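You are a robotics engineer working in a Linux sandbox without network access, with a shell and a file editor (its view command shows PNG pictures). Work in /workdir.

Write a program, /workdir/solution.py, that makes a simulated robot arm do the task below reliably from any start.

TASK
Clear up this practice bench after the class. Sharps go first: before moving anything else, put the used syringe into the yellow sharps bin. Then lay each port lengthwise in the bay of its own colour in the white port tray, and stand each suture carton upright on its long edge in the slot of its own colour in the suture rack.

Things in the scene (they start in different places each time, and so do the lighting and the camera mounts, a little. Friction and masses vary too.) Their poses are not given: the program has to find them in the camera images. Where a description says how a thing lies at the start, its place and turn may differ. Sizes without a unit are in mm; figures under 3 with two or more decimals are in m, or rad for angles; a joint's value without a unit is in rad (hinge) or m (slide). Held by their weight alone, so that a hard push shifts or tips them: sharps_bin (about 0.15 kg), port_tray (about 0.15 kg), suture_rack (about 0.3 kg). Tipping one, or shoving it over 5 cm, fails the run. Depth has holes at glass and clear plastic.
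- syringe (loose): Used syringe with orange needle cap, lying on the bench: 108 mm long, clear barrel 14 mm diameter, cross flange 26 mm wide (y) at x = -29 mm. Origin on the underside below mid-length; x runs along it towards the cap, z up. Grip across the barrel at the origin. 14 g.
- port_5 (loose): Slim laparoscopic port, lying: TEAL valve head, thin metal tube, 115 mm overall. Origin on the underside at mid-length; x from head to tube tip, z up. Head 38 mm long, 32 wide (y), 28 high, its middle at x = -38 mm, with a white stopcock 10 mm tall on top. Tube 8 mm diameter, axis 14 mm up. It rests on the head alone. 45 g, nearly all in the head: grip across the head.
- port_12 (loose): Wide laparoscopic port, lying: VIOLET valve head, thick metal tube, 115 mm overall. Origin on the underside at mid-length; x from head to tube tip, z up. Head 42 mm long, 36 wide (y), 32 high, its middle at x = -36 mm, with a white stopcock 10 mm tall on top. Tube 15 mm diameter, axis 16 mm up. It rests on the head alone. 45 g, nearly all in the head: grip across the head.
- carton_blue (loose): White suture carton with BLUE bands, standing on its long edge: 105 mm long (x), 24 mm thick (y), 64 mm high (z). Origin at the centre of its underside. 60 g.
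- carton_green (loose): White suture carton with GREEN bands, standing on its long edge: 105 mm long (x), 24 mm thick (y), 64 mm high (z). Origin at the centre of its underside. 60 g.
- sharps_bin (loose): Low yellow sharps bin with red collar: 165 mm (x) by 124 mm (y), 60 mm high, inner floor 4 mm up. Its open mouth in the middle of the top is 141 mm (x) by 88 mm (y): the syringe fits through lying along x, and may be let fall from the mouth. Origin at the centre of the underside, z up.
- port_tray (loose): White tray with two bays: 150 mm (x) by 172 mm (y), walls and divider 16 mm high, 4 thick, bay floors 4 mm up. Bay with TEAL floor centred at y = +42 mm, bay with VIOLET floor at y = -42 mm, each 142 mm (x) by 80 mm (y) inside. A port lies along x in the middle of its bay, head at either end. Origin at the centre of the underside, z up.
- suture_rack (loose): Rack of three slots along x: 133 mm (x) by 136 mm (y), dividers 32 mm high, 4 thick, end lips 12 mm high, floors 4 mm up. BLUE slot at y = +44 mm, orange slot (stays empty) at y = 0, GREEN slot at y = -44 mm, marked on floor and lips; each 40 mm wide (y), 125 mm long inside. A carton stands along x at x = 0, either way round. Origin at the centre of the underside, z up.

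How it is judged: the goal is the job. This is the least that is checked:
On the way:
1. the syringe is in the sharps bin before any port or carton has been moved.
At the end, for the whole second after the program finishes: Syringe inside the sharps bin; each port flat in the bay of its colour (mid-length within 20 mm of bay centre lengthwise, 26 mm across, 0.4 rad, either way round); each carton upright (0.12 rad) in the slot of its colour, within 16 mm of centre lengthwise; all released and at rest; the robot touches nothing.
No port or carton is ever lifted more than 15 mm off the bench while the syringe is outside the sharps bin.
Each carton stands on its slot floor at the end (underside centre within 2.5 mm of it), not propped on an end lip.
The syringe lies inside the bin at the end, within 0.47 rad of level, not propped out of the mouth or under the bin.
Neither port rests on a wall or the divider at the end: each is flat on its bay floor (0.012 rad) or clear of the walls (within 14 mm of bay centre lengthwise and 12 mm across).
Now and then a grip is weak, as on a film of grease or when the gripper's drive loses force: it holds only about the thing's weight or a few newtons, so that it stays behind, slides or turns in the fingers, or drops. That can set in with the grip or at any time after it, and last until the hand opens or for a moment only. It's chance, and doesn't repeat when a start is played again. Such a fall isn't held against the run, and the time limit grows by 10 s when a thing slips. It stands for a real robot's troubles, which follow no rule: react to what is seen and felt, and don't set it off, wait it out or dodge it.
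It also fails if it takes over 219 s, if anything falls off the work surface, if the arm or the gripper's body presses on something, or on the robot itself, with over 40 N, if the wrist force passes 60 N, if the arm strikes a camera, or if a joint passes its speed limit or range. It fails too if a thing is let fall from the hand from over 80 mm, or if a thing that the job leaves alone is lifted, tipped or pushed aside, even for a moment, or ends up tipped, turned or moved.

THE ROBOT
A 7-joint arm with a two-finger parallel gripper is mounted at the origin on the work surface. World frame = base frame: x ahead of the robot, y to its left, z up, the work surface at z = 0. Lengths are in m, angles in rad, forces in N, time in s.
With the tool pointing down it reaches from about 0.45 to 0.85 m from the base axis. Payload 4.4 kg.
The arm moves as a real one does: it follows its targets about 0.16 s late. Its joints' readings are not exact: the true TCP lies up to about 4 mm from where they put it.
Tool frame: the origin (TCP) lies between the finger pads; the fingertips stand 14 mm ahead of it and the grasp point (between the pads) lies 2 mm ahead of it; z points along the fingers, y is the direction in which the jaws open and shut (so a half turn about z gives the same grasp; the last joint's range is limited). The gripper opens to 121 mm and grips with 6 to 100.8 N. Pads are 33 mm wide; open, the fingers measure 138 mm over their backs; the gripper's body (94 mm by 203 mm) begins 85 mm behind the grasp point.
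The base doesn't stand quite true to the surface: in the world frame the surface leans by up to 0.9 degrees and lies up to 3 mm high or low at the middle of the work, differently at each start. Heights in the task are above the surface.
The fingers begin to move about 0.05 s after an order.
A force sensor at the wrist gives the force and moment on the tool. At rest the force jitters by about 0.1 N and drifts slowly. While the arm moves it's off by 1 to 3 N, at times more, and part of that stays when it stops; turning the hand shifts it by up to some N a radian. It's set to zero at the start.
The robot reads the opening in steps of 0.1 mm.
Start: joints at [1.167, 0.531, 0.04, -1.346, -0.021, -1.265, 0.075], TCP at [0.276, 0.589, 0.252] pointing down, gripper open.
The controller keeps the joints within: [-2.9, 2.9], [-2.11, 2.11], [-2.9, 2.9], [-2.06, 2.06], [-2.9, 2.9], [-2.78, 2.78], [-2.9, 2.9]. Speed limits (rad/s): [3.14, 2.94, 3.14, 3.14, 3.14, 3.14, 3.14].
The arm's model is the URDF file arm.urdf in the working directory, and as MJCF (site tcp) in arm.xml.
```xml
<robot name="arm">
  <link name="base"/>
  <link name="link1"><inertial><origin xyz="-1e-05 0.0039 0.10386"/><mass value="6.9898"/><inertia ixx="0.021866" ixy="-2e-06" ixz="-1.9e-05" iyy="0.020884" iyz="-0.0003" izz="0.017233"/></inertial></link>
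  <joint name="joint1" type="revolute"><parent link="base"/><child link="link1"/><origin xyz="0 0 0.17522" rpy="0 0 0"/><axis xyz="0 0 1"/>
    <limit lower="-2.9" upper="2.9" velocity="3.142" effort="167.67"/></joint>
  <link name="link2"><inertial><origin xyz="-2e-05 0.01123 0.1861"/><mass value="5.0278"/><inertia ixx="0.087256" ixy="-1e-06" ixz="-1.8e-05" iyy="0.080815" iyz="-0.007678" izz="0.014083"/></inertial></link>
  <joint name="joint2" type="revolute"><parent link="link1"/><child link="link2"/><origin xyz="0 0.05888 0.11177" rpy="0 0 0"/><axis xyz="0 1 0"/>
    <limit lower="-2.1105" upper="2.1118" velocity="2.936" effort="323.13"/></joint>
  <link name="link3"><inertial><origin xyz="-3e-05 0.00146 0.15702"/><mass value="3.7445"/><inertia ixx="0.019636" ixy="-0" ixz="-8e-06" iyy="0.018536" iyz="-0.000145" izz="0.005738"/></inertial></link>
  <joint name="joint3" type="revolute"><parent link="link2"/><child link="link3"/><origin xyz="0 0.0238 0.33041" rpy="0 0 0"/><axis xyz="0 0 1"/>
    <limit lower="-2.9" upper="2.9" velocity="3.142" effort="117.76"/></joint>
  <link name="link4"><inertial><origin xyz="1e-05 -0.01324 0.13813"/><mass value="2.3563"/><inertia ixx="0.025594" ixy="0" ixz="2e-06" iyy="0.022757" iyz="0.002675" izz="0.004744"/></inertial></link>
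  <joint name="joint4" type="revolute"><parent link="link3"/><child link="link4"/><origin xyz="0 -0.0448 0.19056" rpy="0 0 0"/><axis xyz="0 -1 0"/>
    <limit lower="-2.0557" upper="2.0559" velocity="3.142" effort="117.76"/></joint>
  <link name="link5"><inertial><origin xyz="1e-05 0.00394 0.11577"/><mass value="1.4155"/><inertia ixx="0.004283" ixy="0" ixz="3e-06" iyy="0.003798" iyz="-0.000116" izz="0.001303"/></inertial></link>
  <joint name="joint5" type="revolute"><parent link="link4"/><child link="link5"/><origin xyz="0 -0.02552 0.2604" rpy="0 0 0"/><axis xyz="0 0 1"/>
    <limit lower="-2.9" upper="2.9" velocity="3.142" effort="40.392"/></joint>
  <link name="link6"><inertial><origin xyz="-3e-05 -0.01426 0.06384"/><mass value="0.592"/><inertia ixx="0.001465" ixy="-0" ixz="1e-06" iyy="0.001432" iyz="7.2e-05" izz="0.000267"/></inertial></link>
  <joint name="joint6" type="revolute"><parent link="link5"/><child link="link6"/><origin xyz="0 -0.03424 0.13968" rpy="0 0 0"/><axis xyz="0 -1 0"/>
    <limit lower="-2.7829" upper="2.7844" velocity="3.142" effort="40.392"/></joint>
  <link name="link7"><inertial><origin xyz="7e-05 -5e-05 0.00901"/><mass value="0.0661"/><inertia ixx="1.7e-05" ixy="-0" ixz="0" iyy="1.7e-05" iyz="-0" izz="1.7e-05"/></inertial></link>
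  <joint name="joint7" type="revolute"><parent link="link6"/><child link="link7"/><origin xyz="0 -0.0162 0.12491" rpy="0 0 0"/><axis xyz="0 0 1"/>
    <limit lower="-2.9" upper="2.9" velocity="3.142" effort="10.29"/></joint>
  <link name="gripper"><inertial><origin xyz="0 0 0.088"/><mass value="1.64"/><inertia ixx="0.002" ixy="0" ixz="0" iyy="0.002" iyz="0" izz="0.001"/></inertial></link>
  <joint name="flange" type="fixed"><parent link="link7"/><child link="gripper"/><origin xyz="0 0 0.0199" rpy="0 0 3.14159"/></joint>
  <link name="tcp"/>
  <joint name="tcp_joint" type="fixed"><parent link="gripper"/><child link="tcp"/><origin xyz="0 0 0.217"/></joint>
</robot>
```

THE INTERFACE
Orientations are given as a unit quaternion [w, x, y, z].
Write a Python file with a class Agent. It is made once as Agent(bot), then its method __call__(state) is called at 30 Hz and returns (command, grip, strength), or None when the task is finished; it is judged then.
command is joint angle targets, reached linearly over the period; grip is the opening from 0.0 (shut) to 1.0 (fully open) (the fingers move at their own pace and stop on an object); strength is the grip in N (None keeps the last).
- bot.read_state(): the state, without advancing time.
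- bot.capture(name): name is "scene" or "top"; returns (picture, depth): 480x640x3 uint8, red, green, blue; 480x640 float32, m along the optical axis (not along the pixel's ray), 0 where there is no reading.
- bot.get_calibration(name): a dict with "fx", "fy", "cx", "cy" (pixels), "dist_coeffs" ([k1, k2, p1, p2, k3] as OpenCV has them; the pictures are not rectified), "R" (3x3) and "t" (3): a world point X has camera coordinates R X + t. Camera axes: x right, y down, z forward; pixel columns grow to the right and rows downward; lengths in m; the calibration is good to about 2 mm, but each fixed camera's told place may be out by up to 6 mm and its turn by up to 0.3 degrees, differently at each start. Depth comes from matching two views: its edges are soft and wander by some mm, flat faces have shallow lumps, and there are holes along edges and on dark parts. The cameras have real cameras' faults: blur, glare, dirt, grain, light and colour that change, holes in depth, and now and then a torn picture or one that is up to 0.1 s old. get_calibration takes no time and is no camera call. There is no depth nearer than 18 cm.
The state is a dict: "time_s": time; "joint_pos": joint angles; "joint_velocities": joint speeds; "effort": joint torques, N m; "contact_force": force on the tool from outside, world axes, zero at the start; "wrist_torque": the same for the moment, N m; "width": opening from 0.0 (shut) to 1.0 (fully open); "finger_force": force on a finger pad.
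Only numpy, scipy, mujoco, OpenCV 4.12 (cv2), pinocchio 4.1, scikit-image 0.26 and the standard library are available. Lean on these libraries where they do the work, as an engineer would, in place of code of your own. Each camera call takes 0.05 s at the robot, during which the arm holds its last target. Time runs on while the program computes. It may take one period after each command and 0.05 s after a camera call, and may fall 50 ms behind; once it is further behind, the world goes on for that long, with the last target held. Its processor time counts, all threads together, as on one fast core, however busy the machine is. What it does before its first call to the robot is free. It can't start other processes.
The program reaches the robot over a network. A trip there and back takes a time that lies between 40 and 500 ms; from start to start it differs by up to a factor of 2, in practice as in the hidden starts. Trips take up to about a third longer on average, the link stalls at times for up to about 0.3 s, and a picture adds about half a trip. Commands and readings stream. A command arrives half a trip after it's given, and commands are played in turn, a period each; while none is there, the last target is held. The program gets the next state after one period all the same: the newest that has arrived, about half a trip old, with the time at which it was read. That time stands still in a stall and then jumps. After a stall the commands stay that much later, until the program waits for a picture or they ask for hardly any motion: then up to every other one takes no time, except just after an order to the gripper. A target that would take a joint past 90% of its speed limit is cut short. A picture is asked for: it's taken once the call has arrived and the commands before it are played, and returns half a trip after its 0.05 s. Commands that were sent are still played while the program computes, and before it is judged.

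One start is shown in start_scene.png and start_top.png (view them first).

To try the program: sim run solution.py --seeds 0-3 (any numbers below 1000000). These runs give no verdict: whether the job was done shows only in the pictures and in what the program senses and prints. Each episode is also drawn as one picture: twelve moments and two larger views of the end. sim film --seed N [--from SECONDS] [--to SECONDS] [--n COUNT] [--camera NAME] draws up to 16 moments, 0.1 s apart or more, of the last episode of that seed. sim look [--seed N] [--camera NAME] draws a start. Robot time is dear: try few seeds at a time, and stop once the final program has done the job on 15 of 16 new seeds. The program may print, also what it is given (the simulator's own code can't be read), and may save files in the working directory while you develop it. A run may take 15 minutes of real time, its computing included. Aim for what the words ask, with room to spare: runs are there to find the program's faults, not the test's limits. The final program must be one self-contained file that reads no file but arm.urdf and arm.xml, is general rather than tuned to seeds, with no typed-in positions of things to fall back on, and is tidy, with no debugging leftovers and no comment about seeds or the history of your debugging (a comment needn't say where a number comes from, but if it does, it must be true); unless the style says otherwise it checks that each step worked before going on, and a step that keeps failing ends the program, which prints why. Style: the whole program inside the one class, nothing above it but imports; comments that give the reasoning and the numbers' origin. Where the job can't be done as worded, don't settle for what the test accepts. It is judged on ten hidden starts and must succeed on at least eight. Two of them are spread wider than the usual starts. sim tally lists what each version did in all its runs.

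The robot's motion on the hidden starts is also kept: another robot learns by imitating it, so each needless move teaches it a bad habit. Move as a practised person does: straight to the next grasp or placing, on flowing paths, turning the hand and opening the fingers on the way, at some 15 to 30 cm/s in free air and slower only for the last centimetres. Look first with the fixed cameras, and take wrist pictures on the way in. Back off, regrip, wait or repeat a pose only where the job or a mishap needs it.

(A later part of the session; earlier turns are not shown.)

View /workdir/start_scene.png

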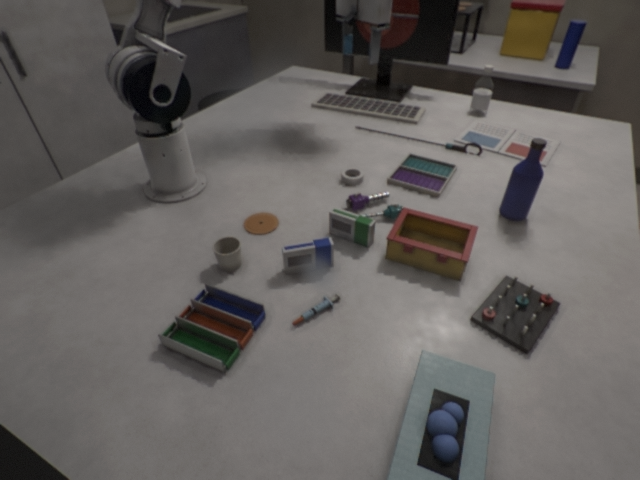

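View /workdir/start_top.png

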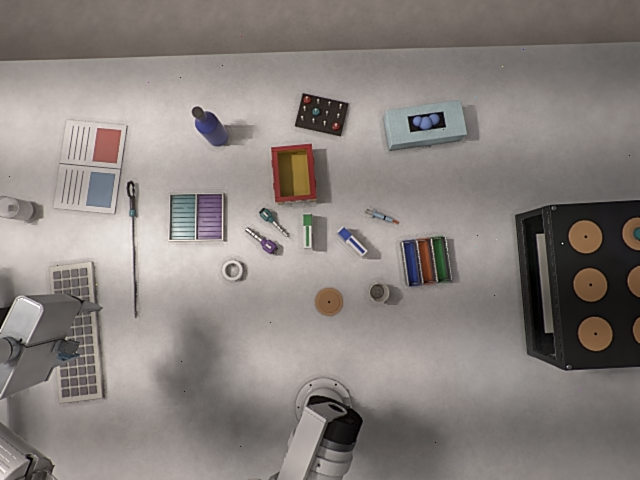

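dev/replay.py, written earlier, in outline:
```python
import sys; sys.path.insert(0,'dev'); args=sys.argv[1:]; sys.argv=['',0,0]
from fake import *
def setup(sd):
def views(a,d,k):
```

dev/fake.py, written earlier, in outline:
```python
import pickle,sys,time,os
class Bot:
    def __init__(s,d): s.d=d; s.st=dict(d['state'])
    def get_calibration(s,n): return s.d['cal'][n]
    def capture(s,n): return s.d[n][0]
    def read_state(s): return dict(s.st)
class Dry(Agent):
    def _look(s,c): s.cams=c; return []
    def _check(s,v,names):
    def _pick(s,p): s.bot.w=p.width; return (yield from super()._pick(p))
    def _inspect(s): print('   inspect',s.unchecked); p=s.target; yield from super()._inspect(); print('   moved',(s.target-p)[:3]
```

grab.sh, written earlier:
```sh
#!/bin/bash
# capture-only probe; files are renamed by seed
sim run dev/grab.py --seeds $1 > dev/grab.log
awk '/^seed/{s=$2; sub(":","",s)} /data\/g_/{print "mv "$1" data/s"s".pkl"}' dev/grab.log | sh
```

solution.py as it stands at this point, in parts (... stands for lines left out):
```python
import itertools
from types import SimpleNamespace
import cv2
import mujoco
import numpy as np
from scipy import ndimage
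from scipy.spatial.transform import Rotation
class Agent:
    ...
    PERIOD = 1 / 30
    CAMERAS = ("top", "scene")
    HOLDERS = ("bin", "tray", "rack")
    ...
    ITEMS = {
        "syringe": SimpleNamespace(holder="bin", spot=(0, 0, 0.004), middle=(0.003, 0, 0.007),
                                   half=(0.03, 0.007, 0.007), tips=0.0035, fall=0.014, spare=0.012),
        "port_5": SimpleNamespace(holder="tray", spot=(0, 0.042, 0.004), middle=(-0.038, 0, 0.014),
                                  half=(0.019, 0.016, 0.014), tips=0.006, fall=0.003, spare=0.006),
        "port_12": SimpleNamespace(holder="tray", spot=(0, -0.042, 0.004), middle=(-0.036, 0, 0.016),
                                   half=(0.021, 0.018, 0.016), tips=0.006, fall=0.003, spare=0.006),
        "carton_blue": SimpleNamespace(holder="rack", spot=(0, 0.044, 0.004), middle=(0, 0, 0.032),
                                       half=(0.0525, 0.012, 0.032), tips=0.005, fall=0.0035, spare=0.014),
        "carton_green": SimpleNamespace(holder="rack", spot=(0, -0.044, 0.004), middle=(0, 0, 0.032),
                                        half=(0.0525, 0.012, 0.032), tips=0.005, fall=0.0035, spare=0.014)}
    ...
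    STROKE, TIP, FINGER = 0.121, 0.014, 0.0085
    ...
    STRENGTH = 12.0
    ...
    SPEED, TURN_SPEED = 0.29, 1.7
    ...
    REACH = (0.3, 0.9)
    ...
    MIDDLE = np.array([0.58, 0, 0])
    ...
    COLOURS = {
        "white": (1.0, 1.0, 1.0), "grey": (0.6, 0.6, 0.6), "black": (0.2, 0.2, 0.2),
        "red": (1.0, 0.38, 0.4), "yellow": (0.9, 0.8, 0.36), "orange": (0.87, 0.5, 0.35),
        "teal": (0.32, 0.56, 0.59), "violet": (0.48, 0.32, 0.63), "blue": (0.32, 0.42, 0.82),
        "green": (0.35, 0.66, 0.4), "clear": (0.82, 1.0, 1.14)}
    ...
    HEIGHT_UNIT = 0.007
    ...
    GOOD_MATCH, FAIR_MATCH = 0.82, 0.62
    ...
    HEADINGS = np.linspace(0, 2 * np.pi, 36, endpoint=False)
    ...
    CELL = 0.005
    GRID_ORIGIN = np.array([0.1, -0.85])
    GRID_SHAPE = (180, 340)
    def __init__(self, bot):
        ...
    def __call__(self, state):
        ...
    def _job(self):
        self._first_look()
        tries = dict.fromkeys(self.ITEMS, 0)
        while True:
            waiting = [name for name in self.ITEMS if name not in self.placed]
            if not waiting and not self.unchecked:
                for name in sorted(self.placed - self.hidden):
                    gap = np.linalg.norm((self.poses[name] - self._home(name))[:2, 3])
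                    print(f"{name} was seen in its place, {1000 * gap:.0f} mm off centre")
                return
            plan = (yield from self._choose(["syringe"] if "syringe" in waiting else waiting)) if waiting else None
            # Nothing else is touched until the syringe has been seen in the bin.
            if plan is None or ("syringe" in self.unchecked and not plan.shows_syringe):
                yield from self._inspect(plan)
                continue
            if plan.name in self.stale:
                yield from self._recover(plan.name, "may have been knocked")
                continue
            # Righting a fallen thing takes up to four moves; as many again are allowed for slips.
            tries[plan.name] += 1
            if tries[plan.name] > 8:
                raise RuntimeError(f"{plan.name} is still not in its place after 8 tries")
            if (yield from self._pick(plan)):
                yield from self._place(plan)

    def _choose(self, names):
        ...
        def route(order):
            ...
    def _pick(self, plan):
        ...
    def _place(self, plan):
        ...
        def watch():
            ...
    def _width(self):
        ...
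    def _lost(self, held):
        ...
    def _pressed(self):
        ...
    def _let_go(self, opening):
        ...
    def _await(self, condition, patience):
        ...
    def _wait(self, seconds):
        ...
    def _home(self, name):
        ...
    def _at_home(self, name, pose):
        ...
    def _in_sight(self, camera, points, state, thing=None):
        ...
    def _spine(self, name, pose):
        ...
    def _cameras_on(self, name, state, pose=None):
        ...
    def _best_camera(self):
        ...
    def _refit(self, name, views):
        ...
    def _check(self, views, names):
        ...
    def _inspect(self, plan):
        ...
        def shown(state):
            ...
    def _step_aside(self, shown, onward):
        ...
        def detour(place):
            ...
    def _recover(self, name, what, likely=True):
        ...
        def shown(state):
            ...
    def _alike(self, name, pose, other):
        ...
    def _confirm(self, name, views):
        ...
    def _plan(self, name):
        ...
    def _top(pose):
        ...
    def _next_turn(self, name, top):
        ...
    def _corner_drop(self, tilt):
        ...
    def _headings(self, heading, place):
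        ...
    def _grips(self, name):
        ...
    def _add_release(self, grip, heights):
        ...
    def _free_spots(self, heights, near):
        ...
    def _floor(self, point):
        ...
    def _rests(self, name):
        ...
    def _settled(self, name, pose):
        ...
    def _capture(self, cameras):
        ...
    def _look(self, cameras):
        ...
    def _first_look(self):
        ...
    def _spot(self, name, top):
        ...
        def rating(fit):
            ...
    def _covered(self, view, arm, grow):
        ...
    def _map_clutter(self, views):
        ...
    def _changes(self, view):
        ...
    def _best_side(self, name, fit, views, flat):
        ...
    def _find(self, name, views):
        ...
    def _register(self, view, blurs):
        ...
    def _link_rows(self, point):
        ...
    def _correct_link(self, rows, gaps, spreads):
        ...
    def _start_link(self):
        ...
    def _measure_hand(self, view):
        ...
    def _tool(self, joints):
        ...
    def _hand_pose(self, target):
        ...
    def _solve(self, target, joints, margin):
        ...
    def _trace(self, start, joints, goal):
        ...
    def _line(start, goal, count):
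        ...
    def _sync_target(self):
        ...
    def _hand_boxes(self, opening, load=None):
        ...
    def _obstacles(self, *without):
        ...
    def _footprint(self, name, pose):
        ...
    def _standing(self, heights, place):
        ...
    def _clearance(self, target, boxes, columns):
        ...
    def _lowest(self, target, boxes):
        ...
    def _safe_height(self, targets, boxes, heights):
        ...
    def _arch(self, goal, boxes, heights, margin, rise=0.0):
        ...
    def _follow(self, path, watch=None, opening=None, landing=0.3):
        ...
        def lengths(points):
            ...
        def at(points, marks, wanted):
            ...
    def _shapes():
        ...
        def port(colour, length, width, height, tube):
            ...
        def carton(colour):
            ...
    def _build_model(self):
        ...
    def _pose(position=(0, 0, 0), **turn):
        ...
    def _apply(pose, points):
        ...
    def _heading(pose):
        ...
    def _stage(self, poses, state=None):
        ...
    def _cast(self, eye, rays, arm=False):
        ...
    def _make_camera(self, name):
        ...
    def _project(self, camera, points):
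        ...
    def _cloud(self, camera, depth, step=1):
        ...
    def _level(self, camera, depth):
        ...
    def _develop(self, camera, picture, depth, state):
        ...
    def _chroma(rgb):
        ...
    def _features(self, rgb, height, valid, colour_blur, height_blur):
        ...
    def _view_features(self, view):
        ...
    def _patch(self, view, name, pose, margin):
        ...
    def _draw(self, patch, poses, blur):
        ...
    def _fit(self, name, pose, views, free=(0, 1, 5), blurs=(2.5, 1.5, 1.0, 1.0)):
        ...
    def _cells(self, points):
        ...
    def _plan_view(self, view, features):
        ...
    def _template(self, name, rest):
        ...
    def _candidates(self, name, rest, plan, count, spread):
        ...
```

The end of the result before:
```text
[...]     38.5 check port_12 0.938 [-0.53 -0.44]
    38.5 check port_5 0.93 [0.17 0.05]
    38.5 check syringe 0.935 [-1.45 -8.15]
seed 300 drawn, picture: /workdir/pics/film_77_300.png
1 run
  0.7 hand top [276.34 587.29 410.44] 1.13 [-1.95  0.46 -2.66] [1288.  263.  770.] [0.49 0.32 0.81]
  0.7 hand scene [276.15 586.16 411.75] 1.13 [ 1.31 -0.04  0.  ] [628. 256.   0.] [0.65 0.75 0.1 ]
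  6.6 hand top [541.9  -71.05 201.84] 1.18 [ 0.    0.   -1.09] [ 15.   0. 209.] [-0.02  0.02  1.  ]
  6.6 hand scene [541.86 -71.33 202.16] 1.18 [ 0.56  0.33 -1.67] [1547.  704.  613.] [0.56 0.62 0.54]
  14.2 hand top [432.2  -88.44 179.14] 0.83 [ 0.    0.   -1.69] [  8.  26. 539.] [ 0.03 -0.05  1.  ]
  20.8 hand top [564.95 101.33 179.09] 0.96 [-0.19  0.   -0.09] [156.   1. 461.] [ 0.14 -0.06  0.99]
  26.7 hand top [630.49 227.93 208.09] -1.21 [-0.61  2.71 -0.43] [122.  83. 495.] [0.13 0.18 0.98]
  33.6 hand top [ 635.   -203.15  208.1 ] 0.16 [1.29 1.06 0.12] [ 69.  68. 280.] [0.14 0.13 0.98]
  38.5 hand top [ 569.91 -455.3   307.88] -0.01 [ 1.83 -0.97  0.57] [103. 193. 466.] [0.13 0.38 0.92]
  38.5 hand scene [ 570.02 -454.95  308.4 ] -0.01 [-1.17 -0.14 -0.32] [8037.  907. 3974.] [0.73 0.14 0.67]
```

```bash
cd /workdir && sh dev/grab.sh 300; cat > dev/t23.py <<'E'
import sys; sys.path.insert(0,'dev')
from replay import *
from fake import _Base
from multiprocessing import Pool
import glob
def run(job):
    sd,k=job; d=pickle.load(open(f'data/s{sd}.pkl','rb'))
    b=Bot(dict(d,top=d['top'][k:],scene=d['scene'][k:])); a=_Base(b); a.note=lambda *x:0; a.state=b.st; a.joints=b.st['joint_pos']; a._first_look()
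    top=a._develop(*a._capture(a.cameras)[0]); g=np.clip(top.rgb.mean(2)*128,0,255).astype('u1'); con=cv2.GaussianBlur(cv2.absdiff(g,cv2.medianBlur(g,11))/128,(0,0),1); out=[]
    for n in('port_5','port_12'):
        head=np.array(a.ITEMS[n].middle); T=np.linspace(-.4,.4,81); pts=np.c_[np.linspace(10,55,16)/1000,np.zeros(16),np.full(16,head[2])]
        s=[np.minimum(ndimage.map_coordinates(con,a._project(top.camera,a._apply(a.poses[n]@a._pose(head,z=t)@a._pose(-head),pts)).T[::-1],order=1),.4).mean() for t in T]
        out+=[T[np.argmax(ndimage.gaussian_filter1d(s,4))],a._heading(a.poses[n])]
    im=show(a,[top,a._develop(*a._capture(a.cameras)[1])],'port_5',a.poses['port_5']) if sd==300 else None
    return (sd,k,*out),im
if __name__=='__main__':
    R=Pool(4).map(run,[(int(f[6:-4]),k) for f in sorted(glob.glob('data/s*.pkl')) for k in range(3)]); r=np.array([x[0] for x in R]); np.set_printoptions(precision=2,suppress=True)
    print(r[r[:,0]==300]); print(r[:,[2,4]].std(0)); print(r[abs(r[:,2])>.07]); cv2.imwrite('pics/v.png',np.hstack([x[1] for x in R if x[1] is not None]))
E
python dev/t23.py; python - <<'E'
import cv2
im=cv2.imread('/workdir/pics/film_76_300.png'); a=cv2.resize(im[870:945,165:245],(640,600),interpolation=cv2.INTER_CUBIC); b=cv2.resize(im[815:890,895:975],(640,600),interpolation=cv2.INTER_CUBIC)
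import numpy as np; cv2.imwrite('/workdir/pics/v.png',np.hstack([cv2.imread('/workdir/pics/v.png'),a,b]))
E
```

View /workdir/pics/v.png

```text
[[300.     0.     0.03  -2.2    0.04   0.81]
 [300.     1.     0.04  -2.2    0.02   0.84]
 [300.     2.     0.01  -2.19   0.04   0.82]]
[0.04 0.05]
[[ 15.     2.     0.08   2.13   0.    -0.25]
 [201.     0.    -0.09  -2.68  -0.01   0.61]
 [201.     1.    -0.09  -2.68   0.     0.61]
 [201.     2.    -0.08  -2.69  -0.01   0.61]
 [210.     1.     0.09   0.33   0.     0.3 ]
 [213.     0.     0.08   0.78  -0.03   1.86]
 [213.     2.     0.08   0.8   -0.03   1.86]
 [218.     0.    -0.09  -1.57   0.03  -0.76]
 [218.     1.    -0.09  -1.56   0.03  -0.75]
 [218.     2.    -0.1   -1.55   0.05  -0.78]
 [  5.     2.     0.08   2.72   0.02   0.77]]
```

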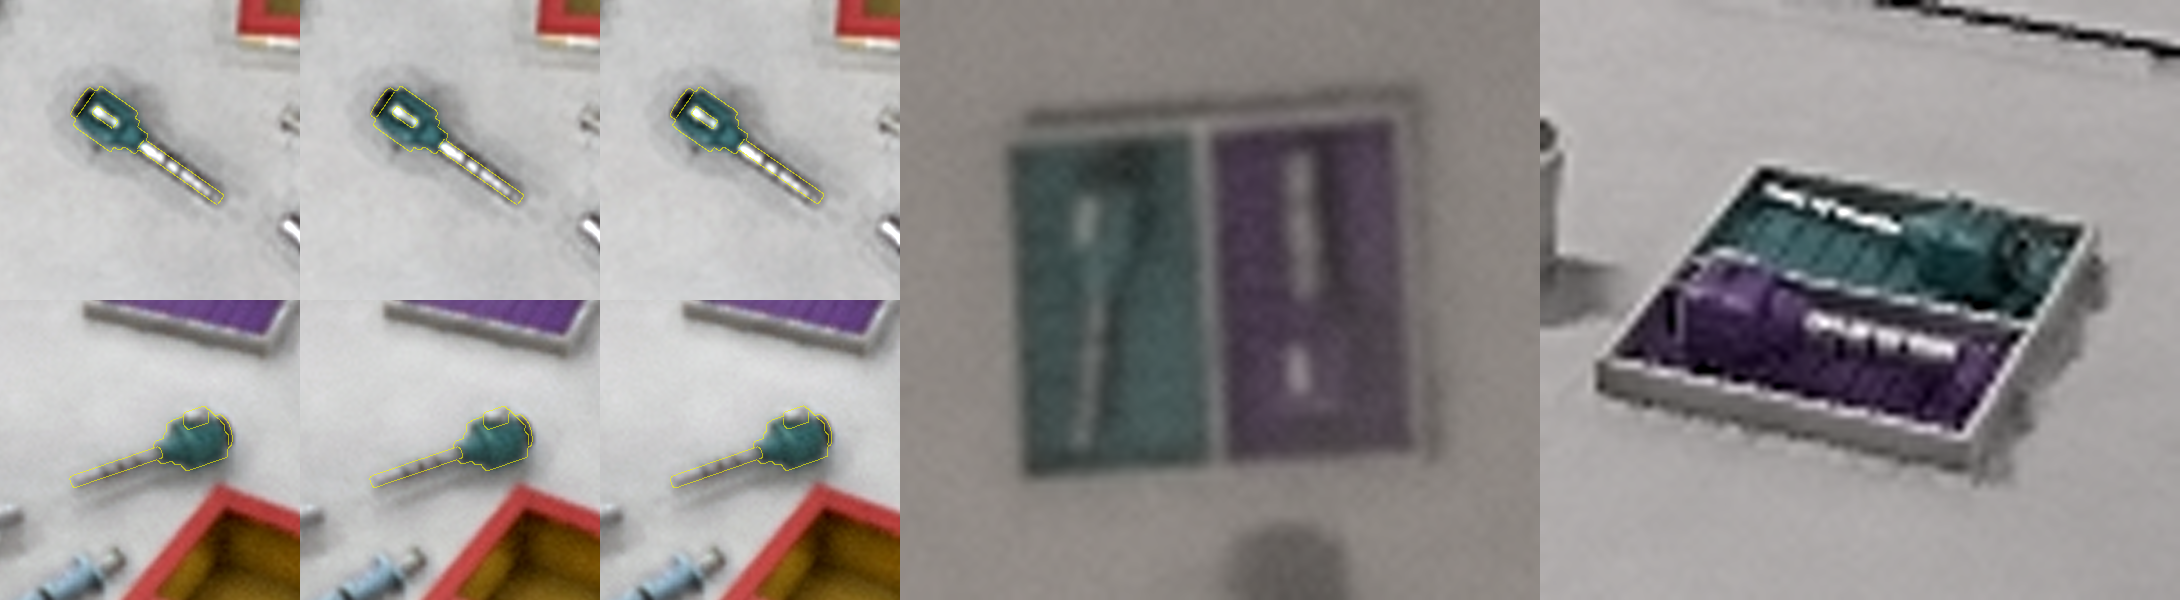

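```bash
cd /workdir && cmp solution.py dev/final_a.py; sim run solution.py --seeds 304-307 | sed 's/ was seen in its place, /:/; s/ mm off centre//' 
```

```text
seed 304: ran (42.83 s, 1.74 s of it while the program computed)
  peaks (forces smoothed over 0.04 s; joint_speed as a share of its limit): {'wrist_N': 5.48, 'joint_speed': 0.6}
  printed:
    carton_blue:2
    carton_green:1
    port_12:3
    port_5:2
    syringe:4
seed 305: ran (43.48 s, 1.61 s of it while the program computed)
  peaks (forces smoothed over 0.04 s; joint_speed as a share of its limit): {'wrist_N': 5.58, 'joint_speed': 0.43}
  printed:
    carton_blue:1
    carton_green:2
    port_12:3
    port_5:2
    syringe:8
seed 306: ran (41.75 s, 1.64 s of it while the program computed)
  peaks (forces smoothed over 0.04 s; joint_speed as a share of its limit): {'wrist_N': 6.5, 'joint_speed': 0.68}
  printed:
    carton_blue:1
    carton_green:3
    port_12:4
    port_5:3
    syringe:2
seed 307: ran (41.0 s, 1.61 s of it while the program computed)
  peaks (forces smoothed over 0.04 s; joint_speed as a share of its limit): {'wrist_N': 5.43, 'joint_speed': 0.68}
  printed:
    carton_blue:2
    carton_green:2
    port_12:1
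    port_5:4
    syringe:3
seed 304 drawn, picture: /workdir/pics/film_82_304.png
seed 305 drawn, picture: /workdir/pics/film_82_305.png
seed 306 drawn, picture: /workdir/pics/film_82_306.png
seed 307 drawn, picture: /workdir/pics/film_82_307.png
4 run
```

```bash
cd /workdir && sim run solution.py --seeds 308-311 | sed 's/ was seen in its place, /:/; s/ mm off centre//' 
```

```text
seed 308: ran (41.01 s, 1.56 s of it while the program computed)
  peaks (forces smoothed over 0.04 s; joint_speed as a share of its limit): {'wrist_N': 6.28, 'joint_speed': 0.7}
  printed:
    carton_blue:5
    carton_green:3
    port_12:2
    port_5:5
    syringe:4
seed 309: ran (38.23 s, 1.71 s of it while the program computed)
  peaks (forces smoothed over 0.04 s; joint_speed as a share of its limit): {'wrist_N': 6.04, 'joint_speed': 0.46}
  printed:
    carton_blue:2
    carton_green:1
    port_12:1
    port_5:3
    syringe:4
seed 310: ran (41.23 s, 1.73 s of it while the program computed)
  peaks (forces smoothed over 0.04 s; joint_speed as a share of its limit): {'wrist_N': 5.76, 'joint_speed': 0.41}
  printed:
    carton_blue:1
    carton_green:2
    port_12:1
    port_5:2
    syringe:2
seed 311: ran (48.71 s, 2.91 s of it while the program computed)
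  peaks (forces smoothed over 0.04 s; joint_speed as a share of its limit): {'wrist_N': 6.58, 'joint_speed': 0.64}
  printed:
    port_12 is out of sight; looking for it
    carton_blue:4
    carton_green:2
    port_12:1
    port_5:1
    syringe:2
seed 308 drawn, picture: /workdir/pics/film_86_308.png
seed 309 drawn, picture: /workdir/pics/film_86_309.png
seed 310 drawn, picture: /workdir/pics/film_86_310.png
seed 311 drawn, picture: /workdir/pics/film_86_311.png
4 run
```

View /workdir/pics/film_86_311.png

```bash
cd /workdir && sim film --seed 311 --from 37 --to 48.7 --n 12 --camera top
```

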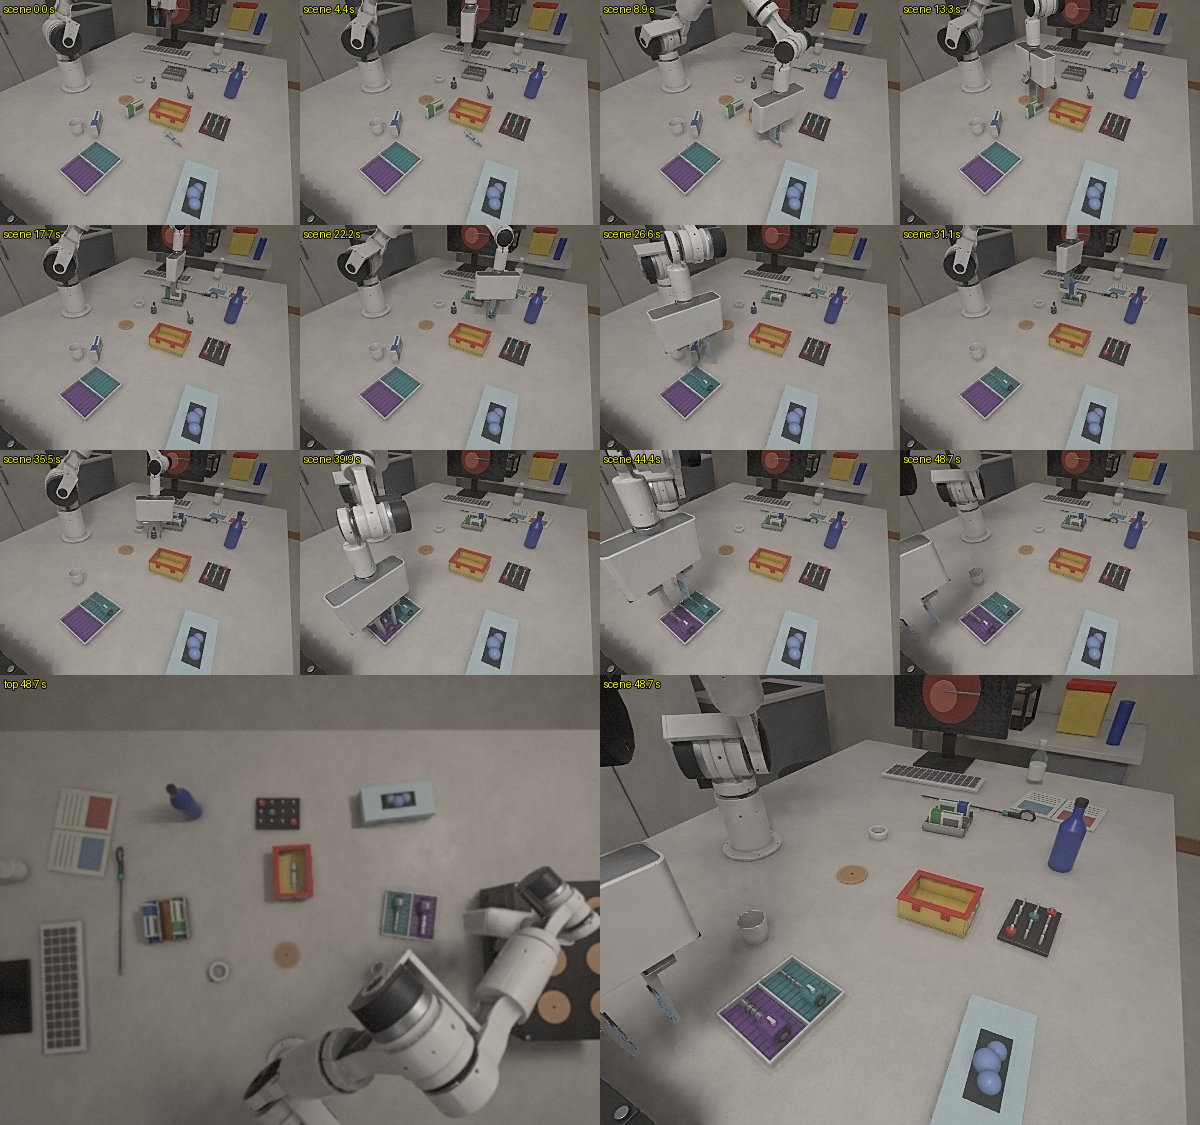

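```text
picture: /workdir/pics/part_3_311.png
```

View /workdir/pics/part_3_311.png

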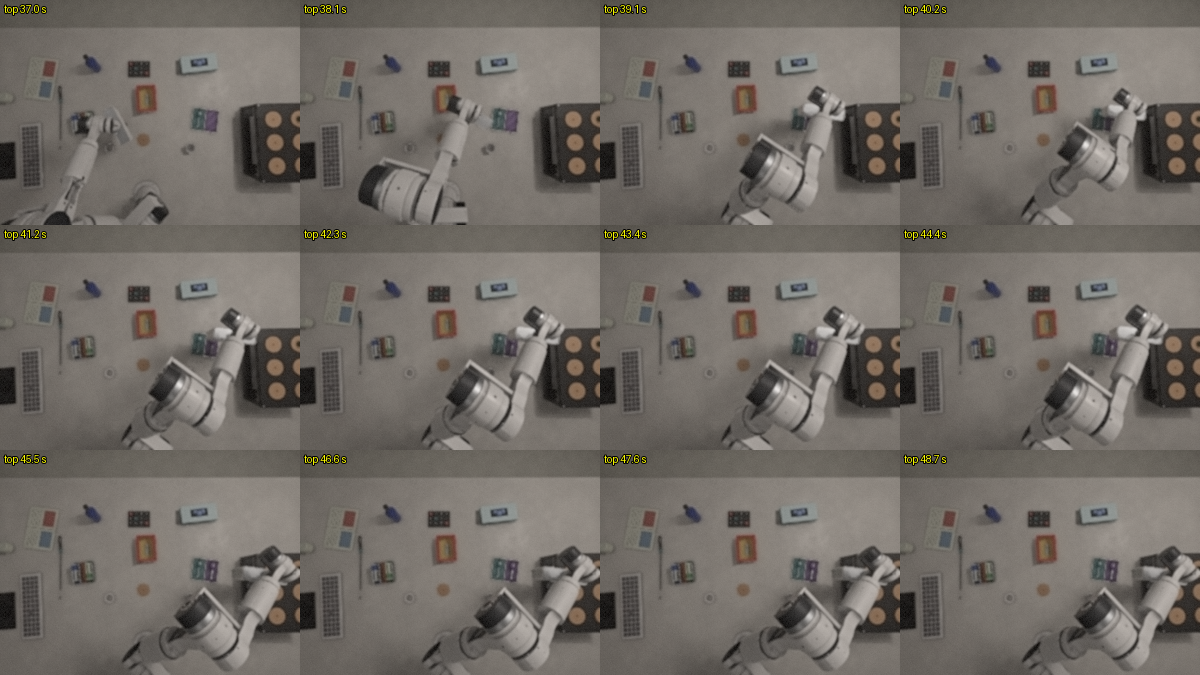

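```bash
cd /workdir && sim run solution.py --seeds 312-315 | sed 's/ was seen in its place, /:/; s/ mm off centre//'; sim tally | tail -6 
```

```text
seed 312: ran (38.57 s, 1.67 s of it while the program computed)
  peaks (forces smoothed over 0.04 s; joint_speed as a share of its limit): {'wrist_N': 6.26, 'joint_speed': 0.59}
  printed:
    carton_blue:2
    carton_green:0
    port_12:7
    port_5:2
    syringe:5
seed 313: ran (45.74 s, 1.51 s of it while the program computed)
  peaks (forces smoothed over 0.04 s; joint_speed as a share of its limit): {'wrist_N': 6.11, 'joint_speed': 0.51}
  printed:
    carton_blue:2
    carton_green:5
    port_12:2
    port_5:3
    syringe:5
seed 314: ran (42.67 s, 1.67 s of it while the program computed)
  peaks (forces smoothed over 0.04 s; joint_speed as a share of its limit): {'wrist_N': 9.22, 'joint_speed': 0.55}
  printed:
    carton_blue:2
    carton_green:2
    port_12:1
    port_5:1
    syringe:7
seed 315: ran (38.96 s, 1.62 s of it while the program computed)
  peaks (forces smoothed over 0.04 s; joint_speed as a share of its limit): {'wrist_N': 5.96, 'joint_speed': 0.54}
  printed:
    carton_blue:3
    carton_green:1
    port_12:1
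    port_5:2
    syringe:4
seed 312 drawn, picture: /workdir/pics/film_90_312.png
seed 313 drawn, picture: /workdir/pics/film_90_313.png
seed 314 drawn, picture: /workdir/pics/film_90_314.png
seed 315 drawn, picture: /workdir/pics/film_90_315.png
4 run
version 9, dev/dbg.py: 2 runs, on seeds 30-31; peak wrist force 6 N, highest fall 5 mm, largest shift of a thing to be left alone 0 mm
version 10, dev/dbg.py: 3 runs, on seeds 32-34; peak wrist force 19 N, highest fall 71 mm, largest shift of a thing to be left alone 0 mm
version 11, solution.py: 4 runs, on seeds 100-103; peak wrist force 39 N, highest fall 8 mm, largest shift of a thing to be left alone 0 mm
version 12, dev/dbg.py: 1 runs, on seeds 100; peak wrist force 5 N, highest fall 6 mm, largest shift of a thing to be left alone 0 mm
version 13, dev/dbg.py: 5 runs, on seeds 200,212,216-217,300; peak wrist force 9 N, highest fall 7 mm, largest shift of a thing to be left alone 0 mm
version 14, solution.py as it stands: 16 runs, on seeds 300-315; peak wrist force 9 N, highest fall 7 mm, largest shift of a thing to be left alone 0 mm
```

```bash
cd /workdir && python - <<'E'
import cv2,glob,numpy as np
F={s:glob.glob(f'pics/film_{p}_{s}.png')[0] for p,r in((76,range(300,304)),(82,range(304,308)),(86,range(308,312)),(90,range(312,316))) for s in r}
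for k in(0,1):
    ims=[]
    for s in list(F)[8*k:8*k+8]:
        im=cv2.imread(F[s]); t=im[675+120:675+320,90:500]; c=im[675+110:675+440,600+100:600+510]
        o=cv2.convertScaleAbs(cv2.resize(np.vstack([t,c]),None,fx=1.2,fy=1.2,interpolation=cv2.INTER_CUBIC),alpha=1.35); cv2.putText(o,str(s),(4,20),0,.7,(0,0,255),2); ims.append(o)
    cv2.imwrite(f'pics/end{k}.png',np.vstack([np.hstack(ims[:4]),np.hstack(ims[4:])]))
E
cmp solution.py dev/final_a.py && echo same
```

View /workdir/pics/end0.png

View /workdir/pics/end1.png

```text
same
```

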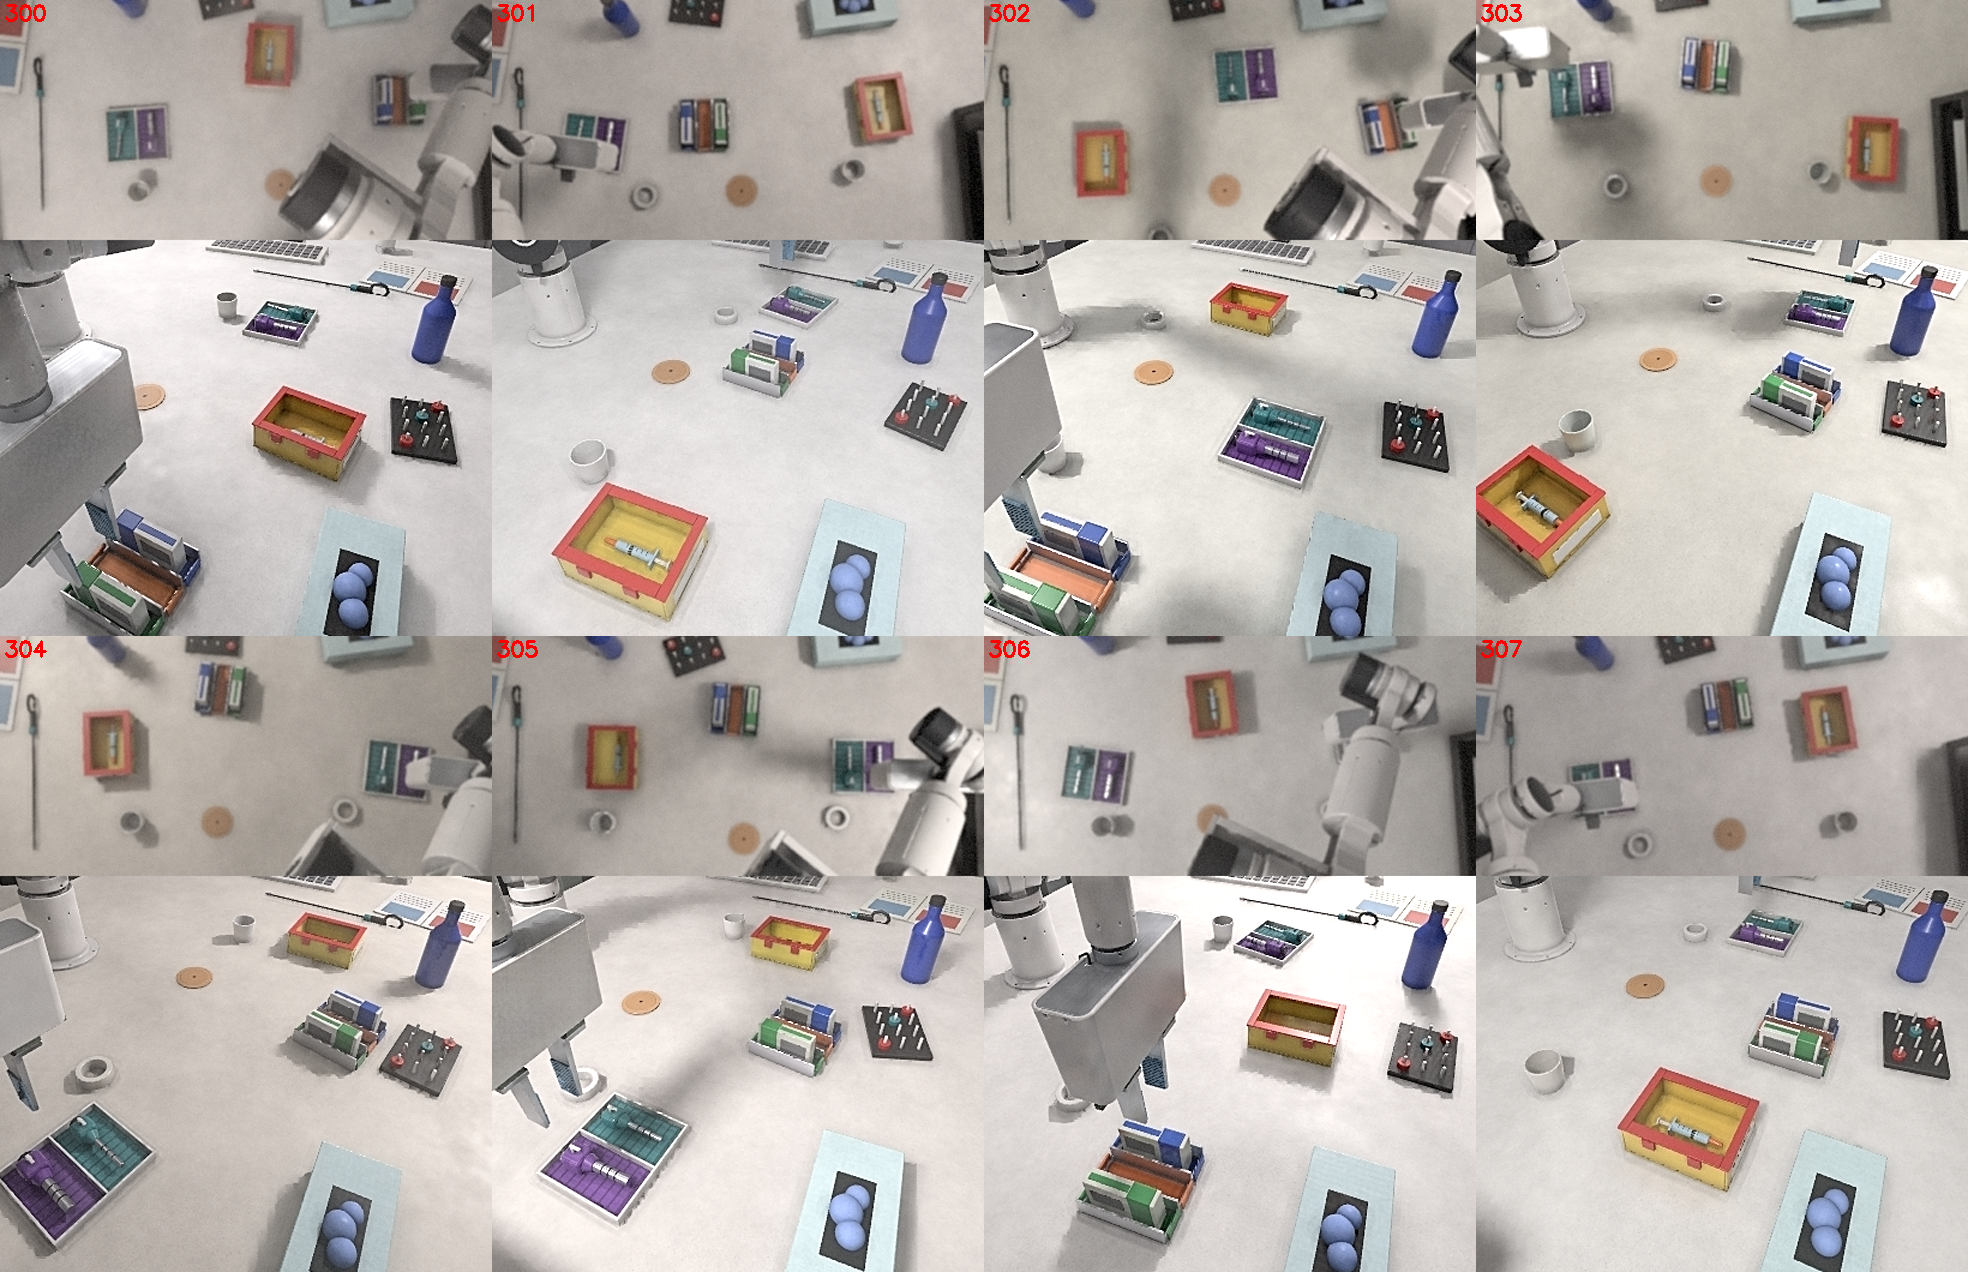

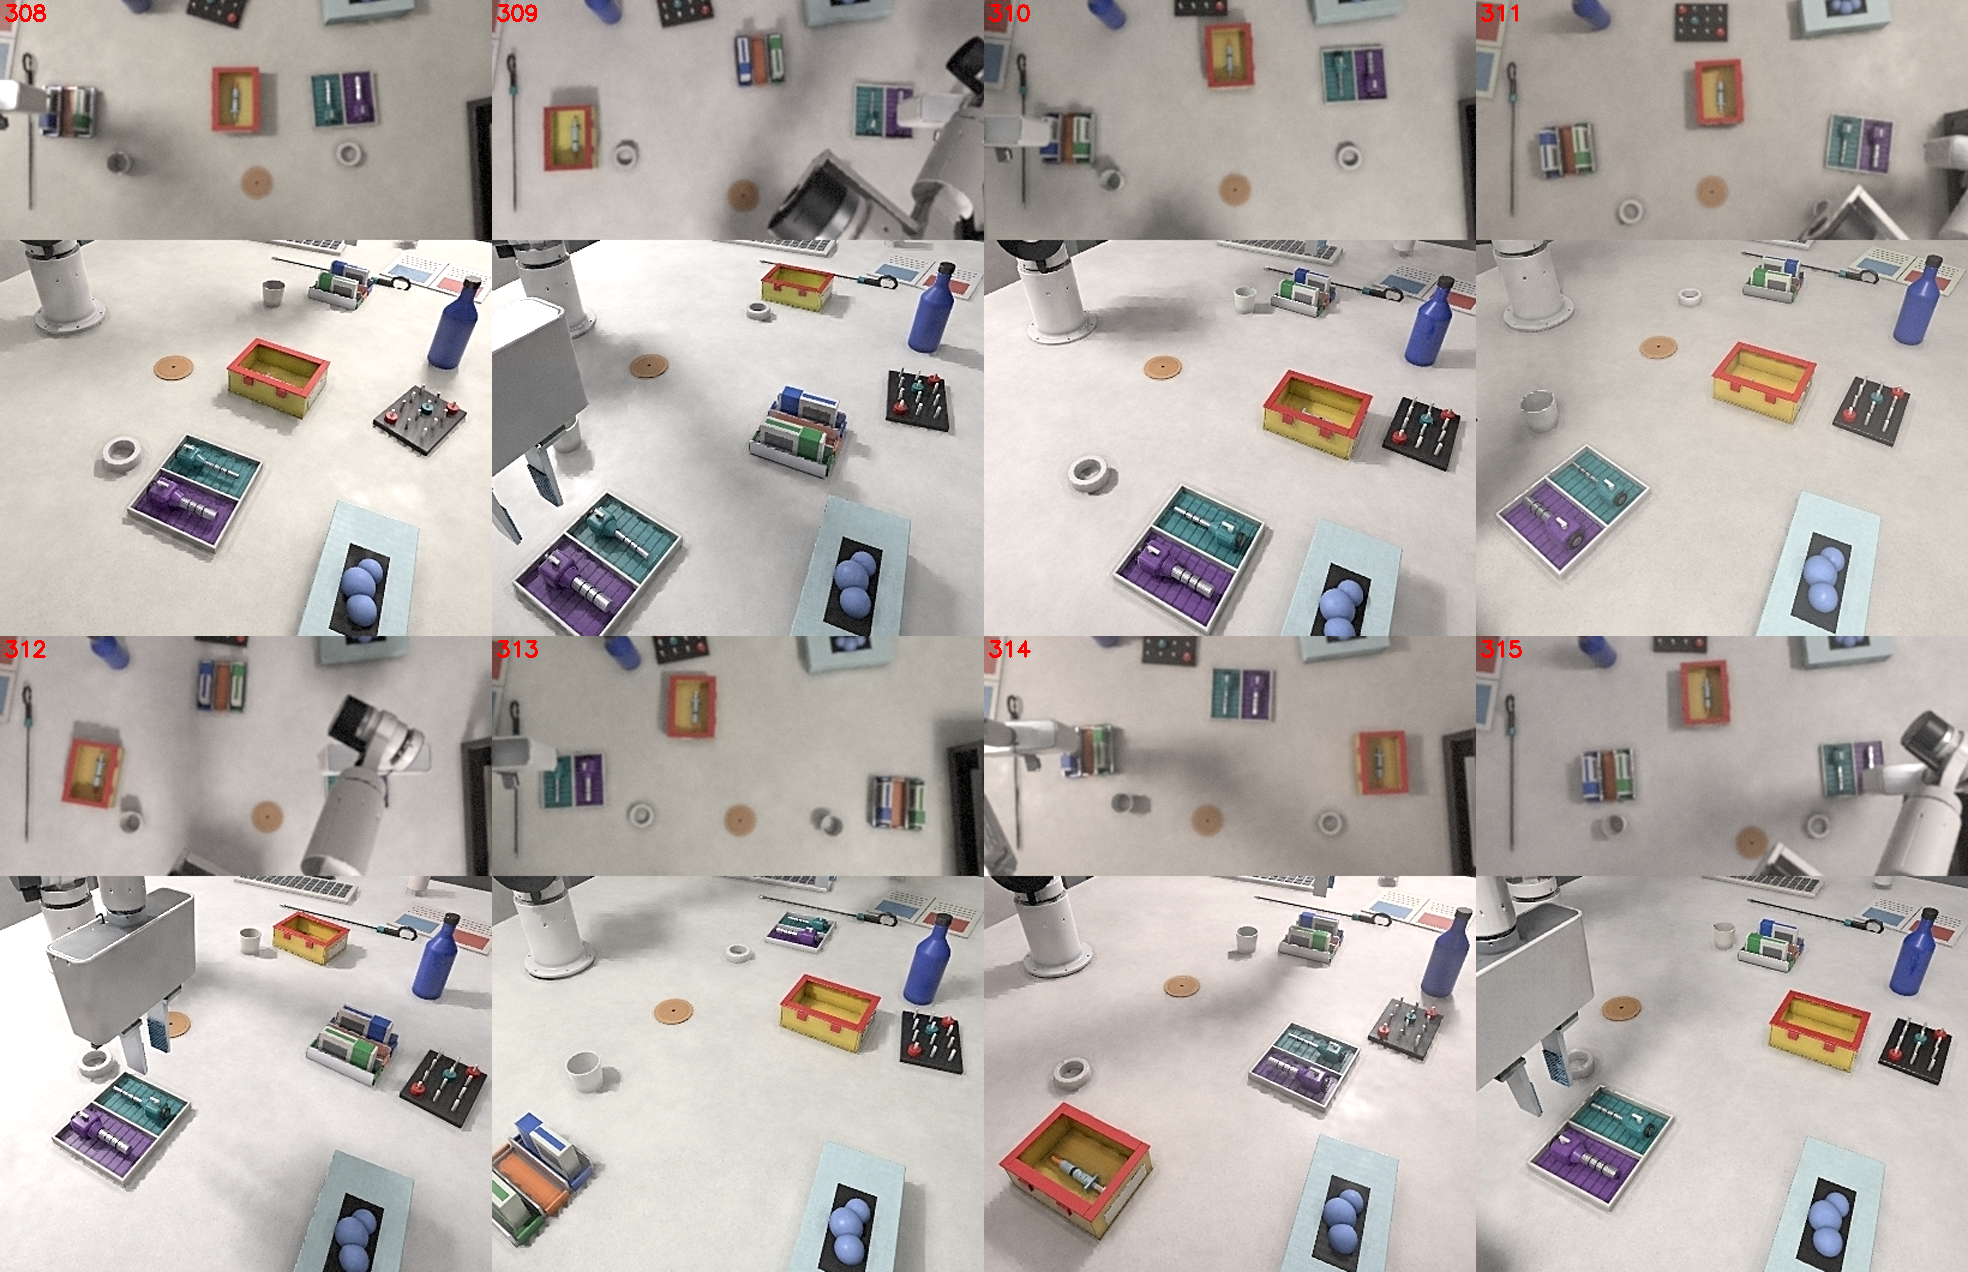

